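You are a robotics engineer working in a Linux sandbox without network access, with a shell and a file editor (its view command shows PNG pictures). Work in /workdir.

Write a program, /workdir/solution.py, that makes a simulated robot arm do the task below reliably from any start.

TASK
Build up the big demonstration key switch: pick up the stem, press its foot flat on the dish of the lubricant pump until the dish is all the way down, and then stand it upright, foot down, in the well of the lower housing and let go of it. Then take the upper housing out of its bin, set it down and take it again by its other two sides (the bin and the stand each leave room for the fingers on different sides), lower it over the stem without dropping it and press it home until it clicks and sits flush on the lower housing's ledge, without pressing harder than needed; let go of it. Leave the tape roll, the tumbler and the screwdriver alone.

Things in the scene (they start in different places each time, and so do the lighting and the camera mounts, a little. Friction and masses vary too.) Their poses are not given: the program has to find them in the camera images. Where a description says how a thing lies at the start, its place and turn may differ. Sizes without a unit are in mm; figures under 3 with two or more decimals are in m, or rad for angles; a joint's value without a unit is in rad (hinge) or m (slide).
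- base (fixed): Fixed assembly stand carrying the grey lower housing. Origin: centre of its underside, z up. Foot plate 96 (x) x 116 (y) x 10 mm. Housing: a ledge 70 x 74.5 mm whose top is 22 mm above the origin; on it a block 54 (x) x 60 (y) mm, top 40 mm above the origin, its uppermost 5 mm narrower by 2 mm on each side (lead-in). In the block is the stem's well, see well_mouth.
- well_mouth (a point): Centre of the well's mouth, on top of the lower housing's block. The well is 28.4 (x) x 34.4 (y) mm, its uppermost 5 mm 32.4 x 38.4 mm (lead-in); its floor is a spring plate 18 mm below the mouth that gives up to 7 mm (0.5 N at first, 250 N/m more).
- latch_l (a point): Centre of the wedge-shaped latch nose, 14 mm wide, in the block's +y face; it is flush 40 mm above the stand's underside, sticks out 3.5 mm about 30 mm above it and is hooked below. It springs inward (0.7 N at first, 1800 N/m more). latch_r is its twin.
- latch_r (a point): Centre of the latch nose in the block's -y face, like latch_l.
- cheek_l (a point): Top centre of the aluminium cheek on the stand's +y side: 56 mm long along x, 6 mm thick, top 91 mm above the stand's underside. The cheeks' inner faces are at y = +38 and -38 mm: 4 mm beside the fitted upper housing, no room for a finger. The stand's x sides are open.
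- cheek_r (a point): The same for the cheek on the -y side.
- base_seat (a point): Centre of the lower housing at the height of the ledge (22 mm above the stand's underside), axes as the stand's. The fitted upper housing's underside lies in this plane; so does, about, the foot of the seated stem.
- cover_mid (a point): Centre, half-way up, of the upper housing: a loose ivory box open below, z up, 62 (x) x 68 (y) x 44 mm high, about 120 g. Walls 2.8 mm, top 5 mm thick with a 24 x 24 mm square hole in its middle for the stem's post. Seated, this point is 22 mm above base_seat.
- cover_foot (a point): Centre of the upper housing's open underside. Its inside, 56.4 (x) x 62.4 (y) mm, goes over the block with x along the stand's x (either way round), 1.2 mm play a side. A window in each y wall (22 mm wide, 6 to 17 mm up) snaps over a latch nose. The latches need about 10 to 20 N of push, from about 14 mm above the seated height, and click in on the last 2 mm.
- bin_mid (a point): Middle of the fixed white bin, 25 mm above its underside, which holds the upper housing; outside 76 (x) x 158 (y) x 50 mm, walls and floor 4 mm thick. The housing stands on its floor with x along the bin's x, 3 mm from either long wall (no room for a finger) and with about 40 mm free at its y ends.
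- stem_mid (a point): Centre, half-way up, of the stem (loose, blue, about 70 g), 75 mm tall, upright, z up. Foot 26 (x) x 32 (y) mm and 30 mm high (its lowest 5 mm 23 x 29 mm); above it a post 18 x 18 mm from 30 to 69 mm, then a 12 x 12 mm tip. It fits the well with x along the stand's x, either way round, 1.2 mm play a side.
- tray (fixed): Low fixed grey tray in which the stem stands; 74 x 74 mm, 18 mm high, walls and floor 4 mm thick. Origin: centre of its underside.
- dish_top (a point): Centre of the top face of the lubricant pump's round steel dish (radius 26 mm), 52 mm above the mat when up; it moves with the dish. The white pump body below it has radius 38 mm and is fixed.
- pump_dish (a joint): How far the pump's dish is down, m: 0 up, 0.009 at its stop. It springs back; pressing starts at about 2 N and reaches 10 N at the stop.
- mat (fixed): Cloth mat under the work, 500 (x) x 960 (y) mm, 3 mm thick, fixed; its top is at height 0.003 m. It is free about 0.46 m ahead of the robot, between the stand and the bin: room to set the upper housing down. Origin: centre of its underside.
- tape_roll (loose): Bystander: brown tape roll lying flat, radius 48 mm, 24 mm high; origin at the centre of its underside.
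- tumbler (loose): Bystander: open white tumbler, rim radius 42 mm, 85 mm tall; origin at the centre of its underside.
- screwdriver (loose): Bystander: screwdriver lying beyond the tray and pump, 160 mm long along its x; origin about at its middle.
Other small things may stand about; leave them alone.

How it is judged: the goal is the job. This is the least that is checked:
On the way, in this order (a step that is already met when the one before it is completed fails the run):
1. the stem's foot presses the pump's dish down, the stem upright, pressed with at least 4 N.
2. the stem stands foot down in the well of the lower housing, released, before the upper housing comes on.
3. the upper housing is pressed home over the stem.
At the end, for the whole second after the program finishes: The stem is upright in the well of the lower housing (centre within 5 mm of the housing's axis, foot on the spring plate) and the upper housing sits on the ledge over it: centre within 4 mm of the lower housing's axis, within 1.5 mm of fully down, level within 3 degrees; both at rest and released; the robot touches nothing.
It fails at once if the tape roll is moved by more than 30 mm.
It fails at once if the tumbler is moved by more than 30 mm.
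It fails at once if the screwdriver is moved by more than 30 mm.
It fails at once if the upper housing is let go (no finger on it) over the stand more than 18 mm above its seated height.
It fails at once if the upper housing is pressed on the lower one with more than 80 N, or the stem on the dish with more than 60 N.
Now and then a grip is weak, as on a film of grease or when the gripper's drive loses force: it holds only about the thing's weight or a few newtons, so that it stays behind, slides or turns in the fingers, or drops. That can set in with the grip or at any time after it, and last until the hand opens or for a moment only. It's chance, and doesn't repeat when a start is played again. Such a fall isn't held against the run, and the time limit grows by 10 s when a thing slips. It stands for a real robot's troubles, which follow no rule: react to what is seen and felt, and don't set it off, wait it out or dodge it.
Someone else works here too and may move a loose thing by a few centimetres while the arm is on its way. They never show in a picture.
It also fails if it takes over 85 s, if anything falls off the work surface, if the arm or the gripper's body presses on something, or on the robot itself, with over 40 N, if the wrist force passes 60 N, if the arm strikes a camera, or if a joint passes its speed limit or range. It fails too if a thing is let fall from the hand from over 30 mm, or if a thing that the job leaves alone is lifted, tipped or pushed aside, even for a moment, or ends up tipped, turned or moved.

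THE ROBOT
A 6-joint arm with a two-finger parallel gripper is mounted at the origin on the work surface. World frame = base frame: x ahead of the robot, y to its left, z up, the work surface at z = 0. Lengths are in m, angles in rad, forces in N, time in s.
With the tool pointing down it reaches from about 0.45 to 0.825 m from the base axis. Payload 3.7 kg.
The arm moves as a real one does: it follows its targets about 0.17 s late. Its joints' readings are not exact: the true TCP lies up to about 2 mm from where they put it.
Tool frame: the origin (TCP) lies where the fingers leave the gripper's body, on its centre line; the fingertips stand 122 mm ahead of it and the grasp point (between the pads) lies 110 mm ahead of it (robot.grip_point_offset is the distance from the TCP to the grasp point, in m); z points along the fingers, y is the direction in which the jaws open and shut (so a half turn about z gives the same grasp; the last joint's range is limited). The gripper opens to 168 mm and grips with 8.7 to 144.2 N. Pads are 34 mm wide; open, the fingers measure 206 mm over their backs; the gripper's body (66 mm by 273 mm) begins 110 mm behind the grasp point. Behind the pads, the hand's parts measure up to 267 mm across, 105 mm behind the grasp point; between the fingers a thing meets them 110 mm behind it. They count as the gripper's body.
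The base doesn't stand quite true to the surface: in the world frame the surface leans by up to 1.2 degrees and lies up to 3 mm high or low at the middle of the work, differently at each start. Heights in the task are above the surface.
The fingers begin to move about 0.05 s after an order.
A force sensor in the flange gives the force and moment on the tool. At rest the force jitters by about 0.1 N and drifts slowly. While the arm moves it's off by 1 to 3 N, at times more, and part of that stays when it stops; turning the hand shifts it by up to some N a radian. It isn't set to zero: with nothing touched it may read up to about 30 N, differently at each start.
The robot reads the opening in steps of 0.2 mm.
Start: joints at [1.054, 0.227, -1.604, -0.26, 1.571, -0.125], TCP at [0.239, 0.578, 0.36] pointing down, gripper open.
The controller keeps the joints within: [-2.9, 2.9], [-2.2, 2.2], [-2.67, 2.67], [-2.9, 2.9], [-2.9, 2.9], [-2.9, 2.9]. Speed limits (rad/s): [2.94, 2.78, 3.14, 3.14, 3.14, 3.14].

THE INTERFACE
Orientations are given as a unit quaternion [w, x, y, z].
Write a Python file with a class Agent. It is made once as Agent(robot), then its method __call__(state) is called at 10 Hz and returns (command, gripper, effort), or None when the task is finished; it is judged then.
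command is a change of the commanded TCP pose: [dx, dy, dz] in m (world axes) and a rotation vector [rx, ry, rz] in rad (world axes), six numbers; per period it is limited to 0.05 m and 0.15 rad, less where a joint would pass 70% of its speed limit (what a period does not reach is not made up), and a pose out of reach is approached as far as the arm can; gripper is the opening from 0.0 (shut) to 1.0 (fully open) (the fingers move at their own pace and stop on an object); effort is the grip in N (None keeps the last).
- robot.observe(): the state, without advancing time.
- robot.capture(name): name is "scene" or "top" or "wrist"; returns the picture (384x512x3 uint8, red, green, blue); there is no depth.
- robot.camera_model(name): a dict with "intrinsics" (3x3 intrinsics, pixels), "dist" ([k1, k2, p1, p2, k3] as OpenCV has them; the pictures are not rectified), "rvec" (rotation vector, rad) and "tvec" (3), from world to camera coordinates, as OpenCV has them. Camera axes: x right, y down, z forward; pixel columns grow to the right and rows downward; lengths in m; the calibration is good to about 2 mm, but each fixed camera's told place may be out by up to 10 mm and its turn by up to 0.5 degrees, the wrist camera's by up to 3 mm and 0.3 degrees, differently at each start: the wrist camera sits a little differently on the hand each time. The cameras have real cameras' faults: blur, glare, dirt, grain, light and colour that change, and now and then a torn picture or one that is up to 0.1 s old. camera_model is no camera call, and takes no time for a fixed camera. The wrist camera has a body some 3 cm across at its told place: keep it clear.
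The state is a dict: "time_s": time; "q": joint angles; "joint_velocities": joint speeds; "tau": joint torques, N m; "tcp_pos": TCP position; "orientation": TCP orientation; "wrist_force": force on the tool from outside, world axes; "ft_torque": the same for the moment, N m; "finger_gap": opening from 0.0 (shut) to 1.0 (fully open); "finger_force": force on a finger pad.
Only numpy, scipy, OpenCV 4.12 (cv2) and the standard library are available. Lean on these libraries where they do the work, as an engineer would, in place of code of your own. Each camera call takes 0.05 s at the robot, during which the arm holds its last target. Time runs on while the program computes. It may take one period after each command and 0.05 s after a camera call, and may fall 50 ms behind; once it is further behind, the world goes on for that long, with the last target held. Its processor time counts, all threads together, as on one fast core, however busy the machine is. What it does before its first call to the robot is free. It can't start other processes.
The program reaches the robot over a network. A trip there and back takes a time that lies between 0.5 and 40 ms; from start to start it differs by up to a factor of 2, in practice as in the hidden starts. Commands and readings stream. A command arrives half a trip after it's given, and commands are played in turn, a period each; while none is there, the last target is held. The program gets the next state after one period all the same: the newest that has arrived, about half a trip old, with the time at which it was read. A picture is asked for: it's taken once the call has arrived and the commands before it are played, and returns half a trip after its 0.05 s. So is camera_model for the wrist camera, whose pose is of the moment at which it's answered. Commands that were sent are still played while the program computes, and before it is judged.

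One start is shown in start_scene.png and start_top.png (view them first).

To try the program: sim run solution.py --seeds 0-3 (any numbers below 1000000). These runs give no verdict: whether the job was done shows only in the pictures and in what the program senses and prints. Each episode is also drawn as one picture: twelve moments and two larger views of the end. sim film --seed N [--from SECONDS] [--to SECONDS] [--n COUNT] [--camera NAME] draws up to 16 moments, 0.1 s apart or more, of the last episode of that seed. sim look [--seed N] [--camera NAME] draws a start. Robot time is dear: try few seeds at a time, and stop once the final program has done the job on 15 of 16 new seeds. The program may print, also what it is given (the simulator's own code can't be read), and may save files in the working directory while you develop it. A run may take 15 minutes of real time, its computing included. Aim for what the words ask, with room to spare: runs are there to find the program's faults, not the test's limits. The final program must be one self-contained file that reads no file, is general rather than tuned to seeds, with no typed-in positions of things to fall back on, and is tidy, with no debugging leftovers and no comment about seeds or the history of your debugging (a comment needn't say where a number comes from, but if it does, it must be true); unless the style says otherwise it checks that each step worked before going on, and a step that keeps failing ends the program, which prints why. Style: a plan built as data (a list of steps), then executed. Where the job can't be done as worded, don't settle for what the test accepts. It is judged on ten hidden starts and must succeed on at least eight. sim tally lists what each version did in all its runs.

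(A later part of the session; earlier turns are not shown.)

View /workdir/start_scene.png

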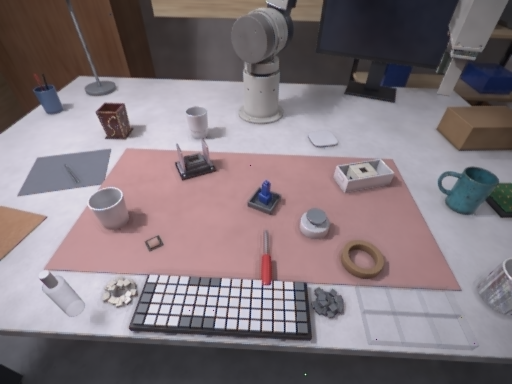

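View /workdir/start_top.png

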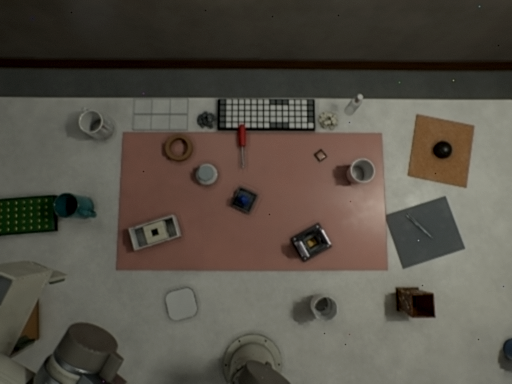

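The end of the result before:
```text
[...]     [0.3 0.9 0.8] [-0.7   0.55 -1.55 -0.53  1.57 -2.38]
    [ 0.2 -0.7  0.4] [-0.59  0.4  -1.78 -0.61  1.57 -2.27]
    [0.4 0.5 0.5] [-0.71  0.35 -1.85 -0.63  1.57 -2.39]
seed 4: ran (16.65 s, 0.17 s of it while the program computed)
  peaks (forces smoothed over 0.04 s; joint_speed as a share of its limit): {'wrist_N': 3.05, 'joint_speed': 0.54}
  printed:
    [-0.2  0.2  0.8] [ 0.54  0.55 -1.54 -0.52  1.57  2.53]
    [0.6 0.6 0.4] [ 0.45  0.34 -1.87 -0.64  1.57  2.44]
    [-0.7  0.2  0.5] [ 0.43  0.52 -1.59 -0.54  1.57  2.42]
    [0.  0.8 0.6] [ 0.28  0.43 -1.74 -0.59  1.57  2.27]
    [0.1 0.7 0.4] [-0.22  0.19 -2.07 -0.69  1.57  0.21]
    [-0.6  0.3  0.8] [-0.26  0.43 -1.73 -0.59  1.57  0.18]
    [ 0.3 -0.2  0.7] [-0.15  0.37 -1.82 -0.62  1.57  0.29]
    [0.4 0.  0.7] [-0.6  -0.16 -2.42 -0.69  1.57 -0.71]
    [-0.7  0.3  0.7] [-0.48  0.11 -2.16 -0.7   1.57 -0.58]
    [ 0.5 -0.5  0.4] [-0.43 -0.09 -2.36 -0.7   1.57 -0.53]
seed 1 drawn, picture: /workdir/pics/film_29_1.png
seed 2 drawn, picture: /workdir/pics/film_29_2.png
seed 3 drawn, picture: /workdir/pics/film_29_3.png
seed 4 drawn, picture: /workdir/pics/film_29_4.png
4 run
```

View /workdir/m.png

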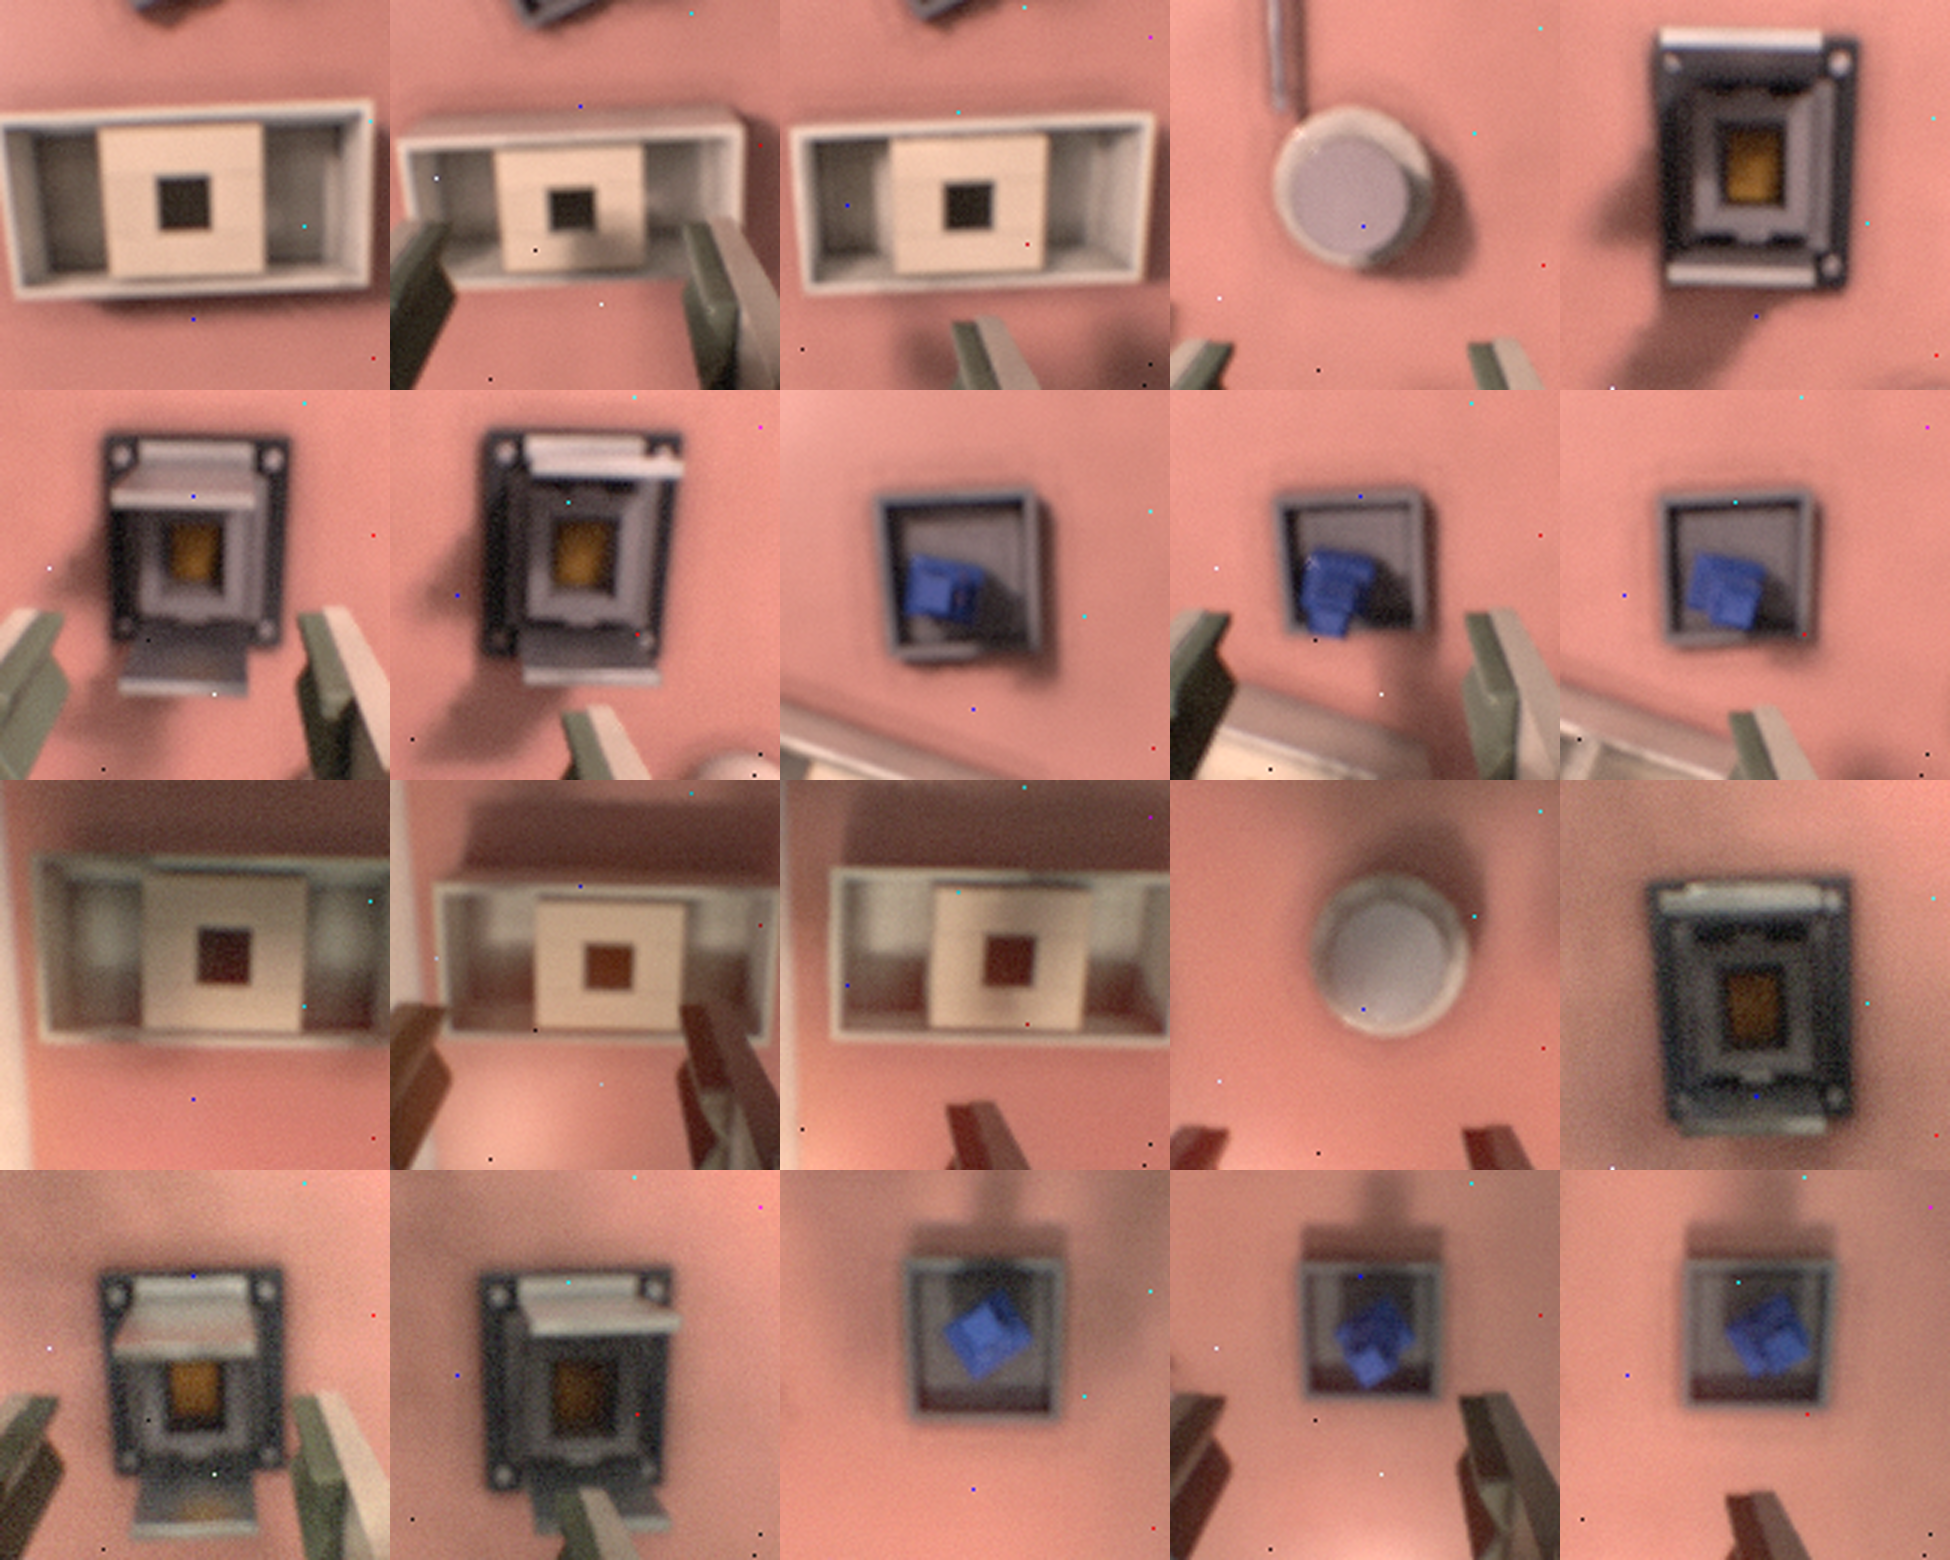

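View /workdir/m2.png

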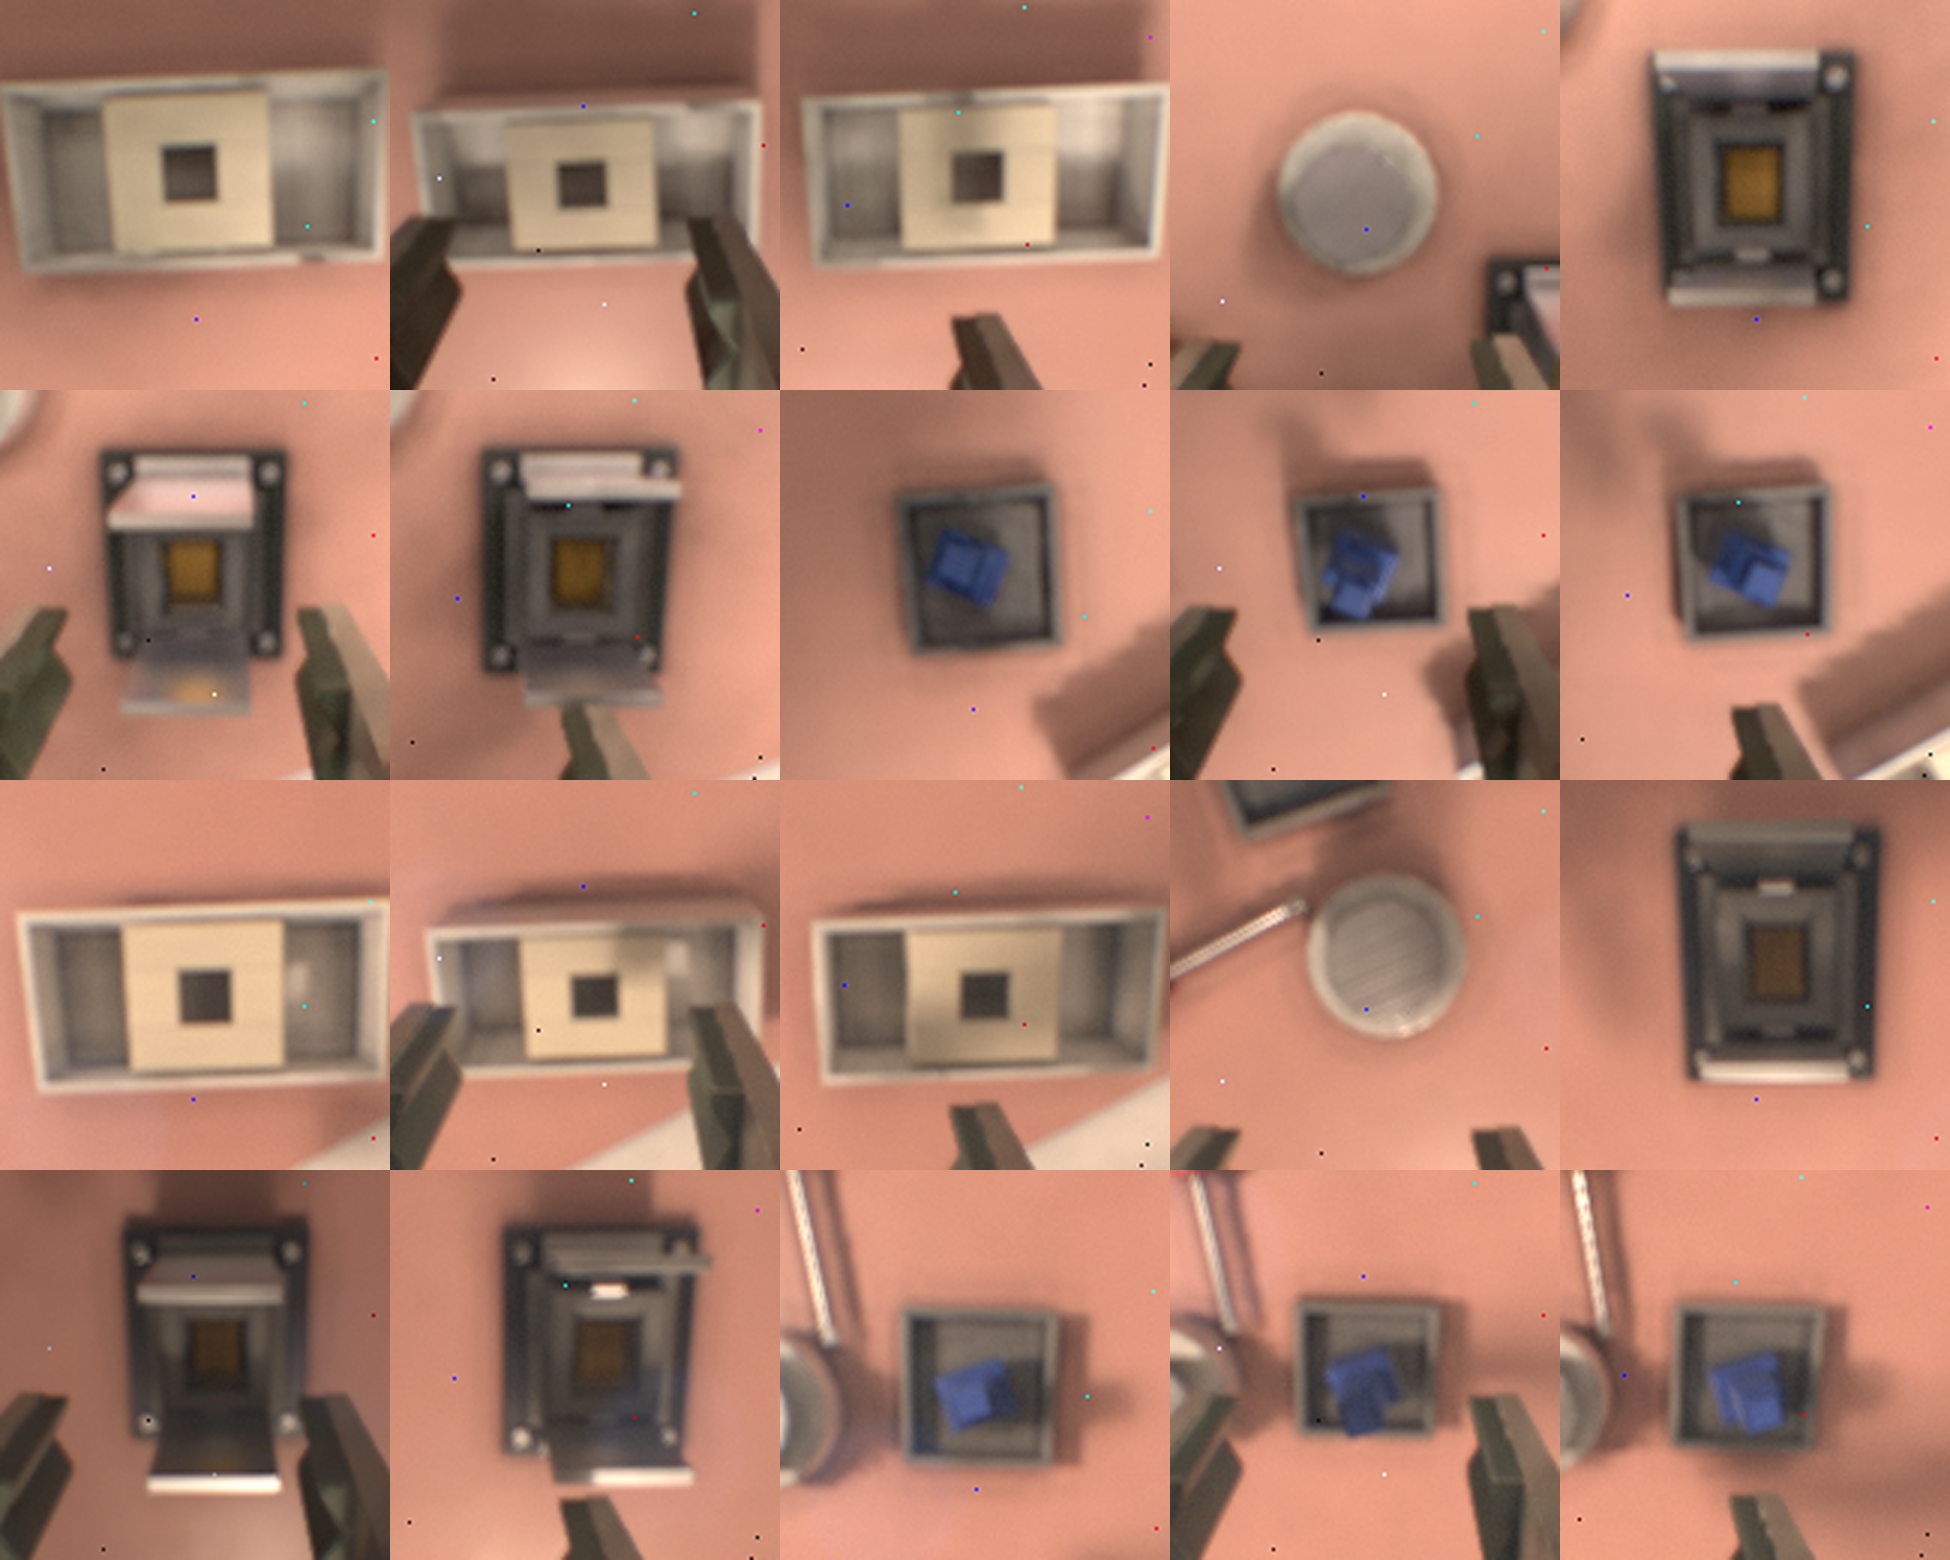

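```bash
cd /workdir; cat > dev/vision.py <<'E'
"""Assembles the demonstration key switch.

The fixed cameras find the things roughly, the wrist camera measures them by fitting their known
edges, and every contact is made under force watch. PLAN, at the end, lists the steps.
"""
from dataclasses import dataclass, field
from itertools import product

import cv2
import numpy as np
from scipy import ndimage
from scipy.spatial.transform import Rotation

cv2.setNumThreads(1)
MM = 1e-3
UP = np.array([0.0, 0.0, 1.0])
MAT_TOP = 3 * MM
FINGERTIP = 122 * MM
FULL_GAP = 168 * MM


# ---------------------------------------------------------------- geometry

@dataclass
class Pose:
    rot: np.ndarray
    pos: np.ndarray

    def __matmul__(self, other):
        return Pose(self.rot @ other.rot, self.apply(other.pos))

    def apply(self, points):
        return np.asarray(points) @ self.rot.T + self.pos

    def inv(self):
        return Pose(self.rot.T, -self.pos @ self.rot)

    def shifted(self, offset):
        """The pose moved along the world's axes."""
        return Pose(self.rot, self.pos + offset)

    def nudged(self, offset=(0, 0, 0), rotvec=(0, 0, 0)):
        """The pose moved along, and turned about, its own axes."""
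        return self @ Pose(turn(rotvec), np.asarray(offset, float))

    @property
    def yaw(self):
        return np.arctan2(self.rot[1, 0], self.rot[0, 0])


def turn(rotvec):
    return cv2.Rodrigues(np.asarray(rotvec, float))[0]


def rotvec_of(rot):
    return Rotation.from_matrix(rot).as_rotvec()


def upright(pos, yaw):
    return Pose(turn(yaw * UP), np.asarray(pos, float))


def wrap(angle, period=2 * np.pi):
    return (angle + period / 2) % period - period / 2


def box(sx, sy, z0, z1, x=0.0, y=0.0):
    """Lowest and highest corner of a box given in mm."""
    return np.array([[x - sx / 2, y - sy / 2, z0], [x + sx / 2, y + sy / 2, z1]]) * MM


def corners(boxes):
    return np.array([c for b in boxes for c in product(*b.T)])


def blocked(eye, points, boxes, reach):
    """Which rays from the eye meet a box within `reach` times the distance to their point."""
    boxes = np.asarray(boxes)
    t = (boxes[None] - eye) / (points - eye + 1e-12)[:, None, None]
    enter, leave = t.min(2).max(2), t.max(2).min(2)
    return ((enter < leave) & (enter < reach) & (leave > 0)).any(1)


# ---------------------------------------------------------------- models of the things

@dataclass
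class Edges:
    """Points along model edges, across which a picture channel changes."""
    points: np.ndarray
    tangents: np.ndarray
    channel: str
    outline: bool = False   # True: seen only where they bound the thing; else a closed loop
    sign: int = 1           # the channel rises (1), falls (-1) or just changes (0) going inward


def sample(segments, spacing=2.5 * MM):
    points, tangents = [], []
    for a, b in segments:
        length = np.linalg.norm(b - a)
        n = max(int(length / spacing), 1)
        points += [a + (b - a) * (i + 1) / (n + 1) for i in range(n)]
        tangents += [(b - a) / length] * n
    return np.array(points), np.array(tangents)


def loop(vertices, channel, sign):
    """Edges of a level, anticlockwise polygon given in mm."""
    vertices = np.array(vertices) * MM
    return Edges(*sample(zip(vertices, np.roll(vertices, -1, 0))), channel, sign=sign)


def rectangle(sx, sy, z, channel, sign, y=0.0):
    return loop([(i * sx / 2, y + j * sy / 2, z) for i, j in ((1, 1), (-1, 1), (-1, -1), (1, -1))],
                channel, sign)


def circle(radius, z, channel, sign):
    angles = np.linspace(0, 2 * np.pi, 48, endpoint=False)
    return loop([(radius * np.cos(a), radius * np.sin(a), z) for a in angles], channel, sign)


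def outline(boxes, channel, sign=1):
    segments = [(a, b) for one in boxes for a, b in product(corners([one]), repeat=2)
                if np.count_nonzero(b - a) == 1 and (b - a).sum() > 0]
    return Edges(*sample(segments), channel, outline=True, sign=sign)


@dataclass
class Model:
    """A thing in its own frame: origin at the centre of its underside, z up."""
    name: str
    height: float
    radius: float
    level: float        # height at which the plan view below is seen best
    plan_view: dict     # channel -> layers of (x size or diameter, y size or None, value), mm
    boxes: list = field(default_factory=list)
    edges: list = field(default_factory=list)


STEM_BOXES = [box(23, 29, 0, 5), box(26, 32, 5, 30), box(18, 18, 30, 69), box(12, 12, 69, 75)]
STEM = Model("stem", 75 * MM, 21 * MM, 30 * MM, {"blue": [(26, 32, 1)]},
             STEM_BOXES, [outline(STEM_BOXES, "blue")])
COVER = Model("upper housing", 44 * MM, 46 * MM, 44 * MM,
              {"light": [(62, 68, 1), (24, 24, -2)], "yellow": [(62, 68, 1), (24, 24, 0)]},
              [box(62, 68, 0, 44)],
              [rectangle(24, 24, 44, "light", -1), rectangle(62, 68, 44, "colour", 0)])
STAND_BOXES = [box(96, 116, 0, 10), box(56, 6, 10, 91, y=41), box(56, 6, 10, 91, y=-41),
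               box(54, 13, 22, 35, y=23.7), box(54, 13, 22, 35, y=-23.7),
               box(13, 60, 22, 35, x=20.7), box(13, 60, 22, 35, x=-20.7)]
STAND = Model("stand", 91 * MM, 75 * MM, 15 * MM,
              {"light": [(96, 116, -1)], "grey": [(96, 116, 1), (28, 34, -0.5)]},
              STAND_BOXES,
              [outline(STAND_BOXES[:1], "red", -1), rectangle(28.4, 34.4, 22, "yellow", 1),
               rectangle(56, 6, 91, "colour", 0, y=41), rectangle(56, 6, 91, "colour", 0, y=-41)])
BIN = Model("bin", 50 * MM, 88 * MM, 40 * MM,
            {"light": [(76, 158, 0.6), (68, 150, 0), (62, 68, 1), (24, 24, -2)],
             "grey": [(78, 160, 1)]})
TRAY = Model("tray", 18 * MM, 53 * MM, 20 * MM,
             {"light": [(74, 74, -1)], "grey": [(74, 74, 1), (32, None, 2)],
              "blue": [(34, None, 1)]})
PUMP = Model("pump", 52 * MM, 38 * MM, 30 * MM, {"grey": [(76, None, 1)]},
             edges=[circle(26, 52, "colour", 0)])
TUMBLER = Model("tumbler", 85 * MM, 42 * MM, 60 * MM, {"grey": [(92, None, 1)]})


# ---------------------------------------------------------------- pictures

class View:
    """A picture together with its camera, and the parts of the hand that may hide things."""

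    def __init__(self, image, camera, tool=None, gap=0.0):
        self.to_camera = Pose(turn(camera["rvec"]), np.ravel(camera["tvec"]))
        self.eye = self.to_camera.inv().pos
        self.intrinsics, self.dist = camera["intrinsics"], np.ravel(camera["dist"])
        self.tool = tool
        side = gap / MM / 2 + 11
        self.hand = [box(40, 24, 0, 125, y=side), box(40, 24, 0, 125, y=-side),
                     box(72, 280, -90, 8)]
        image = image.astype(np.float32)
        smooth = cv2.medianBlur(image, 3)
        image = np.where(abs(image - smooth) > 12 + 0.25 * smooth, smooth, image)  # dead pixels
        self.image = cv2.GaussianBlur(image, (0, 0), 0.7)

    def project(self, points):
        p = self.to_camera.apply(points)
        xy = p[..., :2] / np.maximum(p[..., 2:], MM)
        r2 = (xy ** 2).sum(-1, keepdims=True)
        xy = xy * (1 + self.dist[0] * r2 + self.dist[1] * r2 ** 2)
        return xy * np.diag(self.intrinsics)[:2] + self.intrinsics[:2, 2]

    def rays(self, pixels):
        """A point on the ray through each pixel."""
        xy = cv2.undistortPoints(np.reshape(pixels, (-1, 1, 2)).astype(float),
                                 self.intrinsics, self.dist)[:, 0]
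        return self.to_camera.inv().apply(np.c_[xy, np.ones(len(xy))])

    def at_height(self, pixel, z):
        ray = self.rays(pixel)[0] - self.eye
        return self.eye + ray * (z - self.eye[2]) / ray[2]

    def colours(self, pixels):
        return cv2.remap(self.image, pixels.astype(np.float32), None, cv2.INTER_LINEAR,
                         borderMode=cv2.BORDER_REPLICATE)

    def sees(self, points):
        pixels = self.project(points)
        seen = ((pixels > 4) & (pixels < np.array(self.image.shape[1::-1]) - 4)).all(1)
        if self.tool is not None:
            to_tool = self.tool.inv()
            seen &= ~blocked(to_tool.apply(self.eye), to_tool.apply(points), self.hand, 1.03)
        return seen


def channel(rgb, name):
    """Picture channels as logarithms or ratios, which the strength of the light does not change."""
    if name in ("red", "colour"):
        scaled = rgb / (rgb.mean((-2, -1), keepdims=True) + 4)
        return scaled if name == "colour" else scaled[..., 0]
    weights = {"light": (1 / 3, 1 / 3, 1 / 3), "grey": (-1, 1, 0), "blue": (0, -1, 1),
               "yellow": (0.3, 0.7, -1)}[name]
    return np.log(rgb + 6) @ np.float32(weights)


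@dataclass
class Grid:
    """Level grid of world points; rows run along x, columns along y."""
    centre: np.ndarray
    half: tuple
    cell: float

    def points(self, z):
        axes = [c + self.cell * np.arange(-round(h / self.cell), round(h / self.cell) + 1)
                for c, h in zip(self.centre, self.half)]
        x, y = np.meshgrid(*axes, indexing="ij")
        return np.stack([x, y, np.full_like(x, z)], -1)

    def colours(self, view, z):
        return view.colours(view.project(self.points(z)))


def plan_view_scores(model, view, grid, floor, yaws):
    """Correlation of the model's plan view with the picture: best score and yaw per grid cell."""
    rgb = grid.colours(view, floor + model.level)
    pad = round((model.radius + 14 * MM) / grid.cell)
    v, u = np.mgrid[-pad:pad + 1, -pad:pad + 1] * grid.cell / MM
    scores = np.zeros((len(yaws), *rgb.shape[:2]), np.float32)
    for name, layers in model.plan_view.items():
        picture = cv2.copyMakeBorder(channel(rgb, name), *[pad] * 4, cv2.BORDER_REPLICATE)
        for score, yaw in zip(scores, yaws):
            x, y = v * np.cos(yaw) + u * np.sin(yaw), u * np.cos(yaw) - v * np.sin(yaw)
            template = np.zeros_like(x)
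            for sx, sy, value in layers:
                outside = (np.hypot(x, y) - sx / 2 if sy is None
                           else np.maximum(abs(x) - sx / 2, abs(y) - sy / 2))
                template += (value - template) * np.clip(0.5 - outside * MM / grid.cell / 1.5, 0, 1)
            score += cv2.matchTemplate(picture, template.astype(np.float32), cv2.TM_CCOEFF_NORMED)
    return scores.max(0) / len(model.plan_view), np.asarray(yaws)[scores.argmax(0)]


def best_place(grid, floor, scores, yaws):
    cell = np.unravel_index(scores.argmax(), scores.shape)
    return upright(grid.points(floor)[cell], yaws[cell]), scores[cell]


# ---------------------------------------------------------------- edge fit

def measure_edges(model, edges, pose, view, search):
    """Model points in view, their outward normals in the picture, and where the edge is seen."""
    eye = pose.inv().apply(view.eye)
    world = pose.apply(edges.points)
    keep = view.sees(world)
    if model.boxes:
        keep &= ~blocked(eye, edges.points, model.boxes, 0.995)
    points, tangents = edges.points[keep], edges.tangents[keep]
    across = np.cross(tangents, eye - points)
    across /= np.linalg.norm(across, axis=1, keepdims=True) + 1e-12
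    if edges.outline:
        hits = [blocked(eye, points + d * MM * across, model.boxes, np.inf) for d in (0.3, -0.3, 2, -2)]
        keep = (hits[0] != hits[1]) & (hits[0] == hits[2]) & (hits[1] == hits[3])
        across = np.where(hits[0][:, None], -across, across)
        points, tangents, across = points[keep], tangents[keep], across[keep]
    if len(points) == 0:
        return np.zeros((0, 3)), np.zeros((0, 2)), np.zeros((0, 2)), np.zeros(0)
    pixels, ahead, beside = (view.project(pose.apply(points + MM * d)) for d in (0, tangents, across))
    along = (ahead - pixels) / (np.linalg.norm(ahead - pixels, axis=1, keepdims=True) + 1e-9)
    normals = along[:, ::-1] * (1, -1)
    normals *= np.sign(((beside - pixels) * normals).sum(1))[:, None]

    offsets = np.arange(-search - 1.5, search + 1.6, 0.5)
    line = pixels[:, None] + offsets[:, None] * normals[:, None]
    profile = channel(sum(view.colours(line + k * along[:, None]) for k in (-1, 0, 1)) / 3,
                      edges.channel)
    step = profile[:, :-4] - profile[:, 4:]
    step = edges.sign * step if edges.sign else np.sqrt((step ** 2).mean(2))
    offsets = offsets[2:-2]
    inner = step[:, 1:-1]
    peaks = np.where((inner >= step[:, :-2]) & (inner > step[:, 2:]), inner, 0)
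    best = (peaks * np.exp(-0.5 * (offsets[1:-1] / search) ** 2)).argmax(1)
    rows = np.arange(len(best))
    before, top, after = (step[rows, best + k] for k in range(3))
    found = offsets[best + 1] + 0.25 * (before - after) / np.minimum(before - 2 * top + after, -1e-6)
    weight = np.clip((peaks[rows, best] - 0.03) / 0.12, 0, 1)
    return points, normals, pixels + np.where(weight > 0, found, 0)[:, None] * normals, weight


def fit(model, prior, views, sigma, start=None, searches=(5, 3, 2, 2)):
    """Fit the model's edges to the views.

    sigma: how far the pose may be from `prior`, along (mm) and about (degrees) its own axes.
    Blur makes bright areas look larger, so each set of edges may also grow or shrink a little.
    Returns the pose and the share of the expected edges that were found where it puts them.
    """
    scale = np.r_[np.array(sigma[:3]) * MM, np.radians(sigma[3:]), [0.5] * len(model.edges)]
    x = np.zeros(len(scale))
    if start is not None:
        offset = prior.inv() @ start
        x[:6] = np.r_[offset.pos, rotvec_of(offset.rot)] / scale[:6]

    def pose_of(x):
        return prior.nudged(*np.split(x[:6] * scale[:6], 2))

    def residuals(x, seen):
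        pose = pose_of(x)
        return np.concatenate([((view.project(pose.apply(points)) - pixels) * normals).sum(1)
                               + x[6 + k] * scale[6 + k]
                               for k, view, points, normals, pixels, _ in seen])

    for search in searches:
        seen = [(k, view, *measure_edges(model, edges, pose_of(x), view, search))
                for view in views for k, edges in enumerate(model.edges)]
        strength = np.concatenate([s[-1] for s in seen])
        if len(strength) < 12:
            return pose_of(x), 0.0
        r0, x0 = residuals(x, seen), x
        jacobian = np.array([(residuals(x + 0.01 * e, seen) - r0) / 0.01 for e in np.eye(len(x))]).T
        for spread in np.geomspace(search, 0.3 * search, 5):
            r = r0 + jacobian @ (x - x0)
            weighted = jacobian.T * strength / (1 + (r / spread) ** 2) ** 2
            x = x - np.linalg.solve(weighted @ jacobian + np.eye(len(x)), weighted @ r + x)
    return pose_of(x), np.mean((abs(residuals(x, seen)) < 0.8) * np.minimum(2 * strength, 1))
E
cat > dev/show.py <<'E'
import numpy as np,cv2
def overlay(V,model,pose,view,S=4,W=110):
    c=np.round(view.project(pose.apply([0,0,.035])))
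    im=cv2.getRectSubPix(view.image,(W,W),tuple(c+.5));im=np.clip(im*240/np.percentile(im,99.5),0,255).astype('u1')
    im=cv2.resize(im[...,::-1],None,fx=S,fy=S,interpolation=cv2.INTER_CUBIC)
    f=lambda p:tuple(np.round(((p-c-.5+(W-1)/2+.5)*S-.5)).astype(int).tolist())
    for e in model.edges:
        P,N,px,w=V.measure_edges(model,e,pose,view,2)
        for p,q,k in zip(view.project(pose.apply(P)),px,w):
            if k>0: cv2.circle(im,f(q),1,(0,255,255),-1)
            cv2.circle(im,f(p),1,(0,255,0) if k>0 else (0,0,255),-1)
    return im
def sheet(ims,n,name='m.png'):
    ims=list(ims)
    while len(ims)%n: ims.append(ims[0]*0)
    cv2.imwrite(name,np.vstack([np.hstack(ims[i:i+n]) for i in range(0,len(ims),n)]))
E
cat > dev/t1.py <<'E'
import sys;sys.path.insert(0,'dev')
import vision as V,pickle,glob,time
from vision import *
from show import *
np.set_printoptions(precision=2,suppress=True,linewidth=170)
ims=[]
for f in sorted(glob.glob('data/close_*')):
    o,L=pickle.load(open(f,'rb'));print(f)
    for tag,M,fl in(('stand',STAND,.003),('bin',COVER,.007),('tray',STEM,.007),('pump',PUMP,.003)):
        vs=[View(im,m,Pose(Rotation.from_quat(st['orientation'],scalar_first=True).as_matrix(),st['tcp_pos']),st['finger_gap']*.168) for t,im,m,st in L if t==tag]
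        t=time.time()
        g=Grid(np.array(o[tag][0][:2]),(.04+M.radius,)*2,.002)
        yaws=[0] if M is PUMP else np.radians(np.arange(-90,90,10)) if M is STEM else o[tag][0][2]+np.radians(np.arange(-12,13,4))
        p0,sc=best_place(g,fl,*plan_view_scores(M,vs[0],g,fl,yaws));t1=time.time()
        p,q=fit(M,p0,vs,(10,10,4,.7,.7,10));t2=time.time()
        print(tag,'%.2f'%sc,p0.pos*1e3,'->',p.pos*1e3,'yaw %.1f %.1f'%(np.degrees(p0.yaw),np.degrees(p.yaw)),'tilt',np.degrees(p.rot[:2,2]),'q %.2f'%q,'t %.2f %.2f'%(t1-t,t2-t1))
        for v in vs:
            p1,q=fit(M,p,[v],(10,10,.01,.01,.01,10));d=p.inv()@p1;print('      ',d.pos*1e3,'%.2f q %.2f'%(np.degrees(d.yaw),q))
        ims+=[overlay(V,M,p,v) for v in vs[:2]] if M is not PUMP else [overlay(V,M,p,vs[0])]*2
sheet(ims[:16],4);sheet(ims[16:],4,'m2.png')
E
python3 dev/t1.py
```

View /workdir/m.png

```text
data/close_00.pkl
stand 0.82 [ 562. -274.    3.] -> [ 562.55 -272.5    -1.01] yaw 6.0 4.8 tilt [-0.42 -0.52] q 0.80 t 0.01 0.05
       [ 0.37  0.03 -0.  ] -0.10 q 0.77
       [-0.34 -0.18 -0.  ] 0.12 q 0.86
       [-0.21  0.38 -0.  ] 0.25 q 0.77
bin 0.40 [578. 146.   7.] -> [577.68 144.59   8.24] yaw -18.0 -16.0 tilt [-0.95  0.26] q 0.81 t 0.01 0.01
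       [-0.09 -0.13 -0.  ] -0.23 q 0.96
       [-1.48  0.89 -0.  ] -0.01 q 0.68
       [-0.17 -0.25 -0.  ] 0.20 q 0.73
tray 0.93 [696. 118.   7.] -> [696.14 116.24  12.65] yaw -10.0 -8.1 tilt [ 0.33 -0.37] q 0.77 t 0.00 0.02
       [-0.15  1.43  0.  ] 0.46 q 0.89
       [ 0.74  0.08 -0.  ] -1.70 q 0.65
       [-0.63 -0.61 -0.  ] 1.22 q 1.00
pump 0.98 [644. -66.   3.] -> [644.59 -65.61   4.21] yaw 0.0 -0.0 tilt [0.03 0.01] q 0.70 t 0.00 0.00
       [ 0.   -0.02  0.  ] -0.03 q 0.70
data/close_01.pkl
stand 0.87 [ 452. -330.    3.] -> [ 449.42 -326.67    4.63] yaw 28.0 25.7 tilt [ 1.34 -0.12] q 0.78 t 0.01 0.05
       [-0.07  0.28  0.  ] 0.17 q 0.73
       [-0.43  0.43 -0.  ] -0.40 q 0.79
       [ 0.24 -0.3   0.  ] 0.05 q 0.84
bin 0.28 [516. 378.   7.] -> [515.64 378.22   8.73] yaw 0.0 -1.2 tilt [-0.4   0.05] q 0.88 t 0.01 0.01
       [-0.05 -0.18 -0.  ] -0.04 q 0.91
       [-0.2   0.23 -0.  ] -0.10 q 0.87
       [ 0.21 -0.05 -0.  ] 0.38 q 0.84
tray 0.96 [ 646. -136.    7.] -> [ 645.65 -135.4    12.65] yaw 0.0 -3.3 tilt [ 1.01 -0.31] q 0.88 t 0.00 0.02
       [ 0.05 -0.42 -0.  ] 1.41 q 0.97
       [-0.04  0.07 -0.  ] 1.31 q 0.99
       [-0.35 -0.06 -0.  ] -1.81 q 0.88
pump 0.96 [550. 164.   3.] -> [544.23 163.69   3.9 ] yaw 0.0 -0.0 tilt [-0.02 -0.  ] q 0.33 t 0.00 0.00
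       [ 0.39 -2.12  0.  ] -0.02 q 0.33
data/close_02.pkl
stand 0.87 [508. 328.   3.] -> [507.14 327.33   2.44] yaw -24.0 -23.9 tilt [0.58 0.67] q 0.82 t 0.01 0.04
       [ 0.03  0.   -0.  ] -0.04 q 0.85
       [-0.12  0.01  0.  ] 0.08 q 0.87
       [ 0.02 -0.25  0.  ] 0.01 q 0.75
bin 0.43 [ 504. -166.    7.] -> [ 503.84 -166.36    7.49] yaw 10.0 8.3 tilt [ 0.01 -0.02] q 0.78 t 0.01 0.01
       [ 0.08  0.17 -0.  ] 0.91 q 0.96
       [ 0.48 -0.32  0.  ] -0.11 q 0.75
       [-0.12 -0.07 -0.  ] -0.45 q 0.77
tray 0.95 [648. -88.   7.] -> [647.03 -89.03  11.96] yaw -50.0 -46.7 tilt [0.34 0.61] q 0.84 t 0.00 0.02
       [-0.03  0.02 -0.  ] -0.47 q 0.85
       [-0.25 -0.17  0.  ] 1.94 q 0.77
       [ 0.08 -0.49 -0.  ] 0.35 q 0.93
pump 0.99 [572. 196.   3.] -> [570.73 196.29   4.51] yaw 0.0 -0.0 tilt [-0.01 -0.01] q 0.63 t 0.00 0.00
       [-0.02  0.01  0.  ] -0.04 q 0.63
data/close_03.pkl
stand 0.83 [502. 174.   3.] -> [503.86 175.32   3.91] yaw -24.0 -23.7 tilt [ 0.32 -0.03] q 0.84 t 0.01 0.05
       [-0.16 -0.02  0.  ] 0.11 q 0.74
       [-0.03 -0.04 -0.  ] -0.03 q 0.87
       [0.06 0.09 0.  ] -0.07 q 0.82
bin 0.55 [ 416. -192.    7.] -> [ 417.75 -191.82    2.16] yaw -30.0 -28.3 tilt [-0.08 -0.01] q 0.83 t 0.01 0.01
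       [ 0.09 -0.21  0.  ] 0.01 q 0.87
       [-0.04  0.26  0.  ] -0.40 q 0.83
       [0.03 0.41 0.  ] 0.07 q 0.79
tray 0.93 [642. -30.   7.] -> [642.1  -29.73  11.24] yaw 10.0 13.4 tilt [ 0.36 -0.39] q 0.71 t 0.00 0.02
       [-0.06 -1.32  0.  ] -1.05 q 0.78
       [ 1.39 -0.88 -0.  ] 0.07 q 0.82
       [-0.84 -0.47 -0.  ] -2.70 q 0.92
pump 0.96 [644.  78.   3.] -> [644.21  79.6    3.52] yaw 0.0 -0.0 tilt [0.01 0.01] q 0.64 t 0.00 0.00
       [-0.01  0.04  0.  ] -0.01 q 0.64
```

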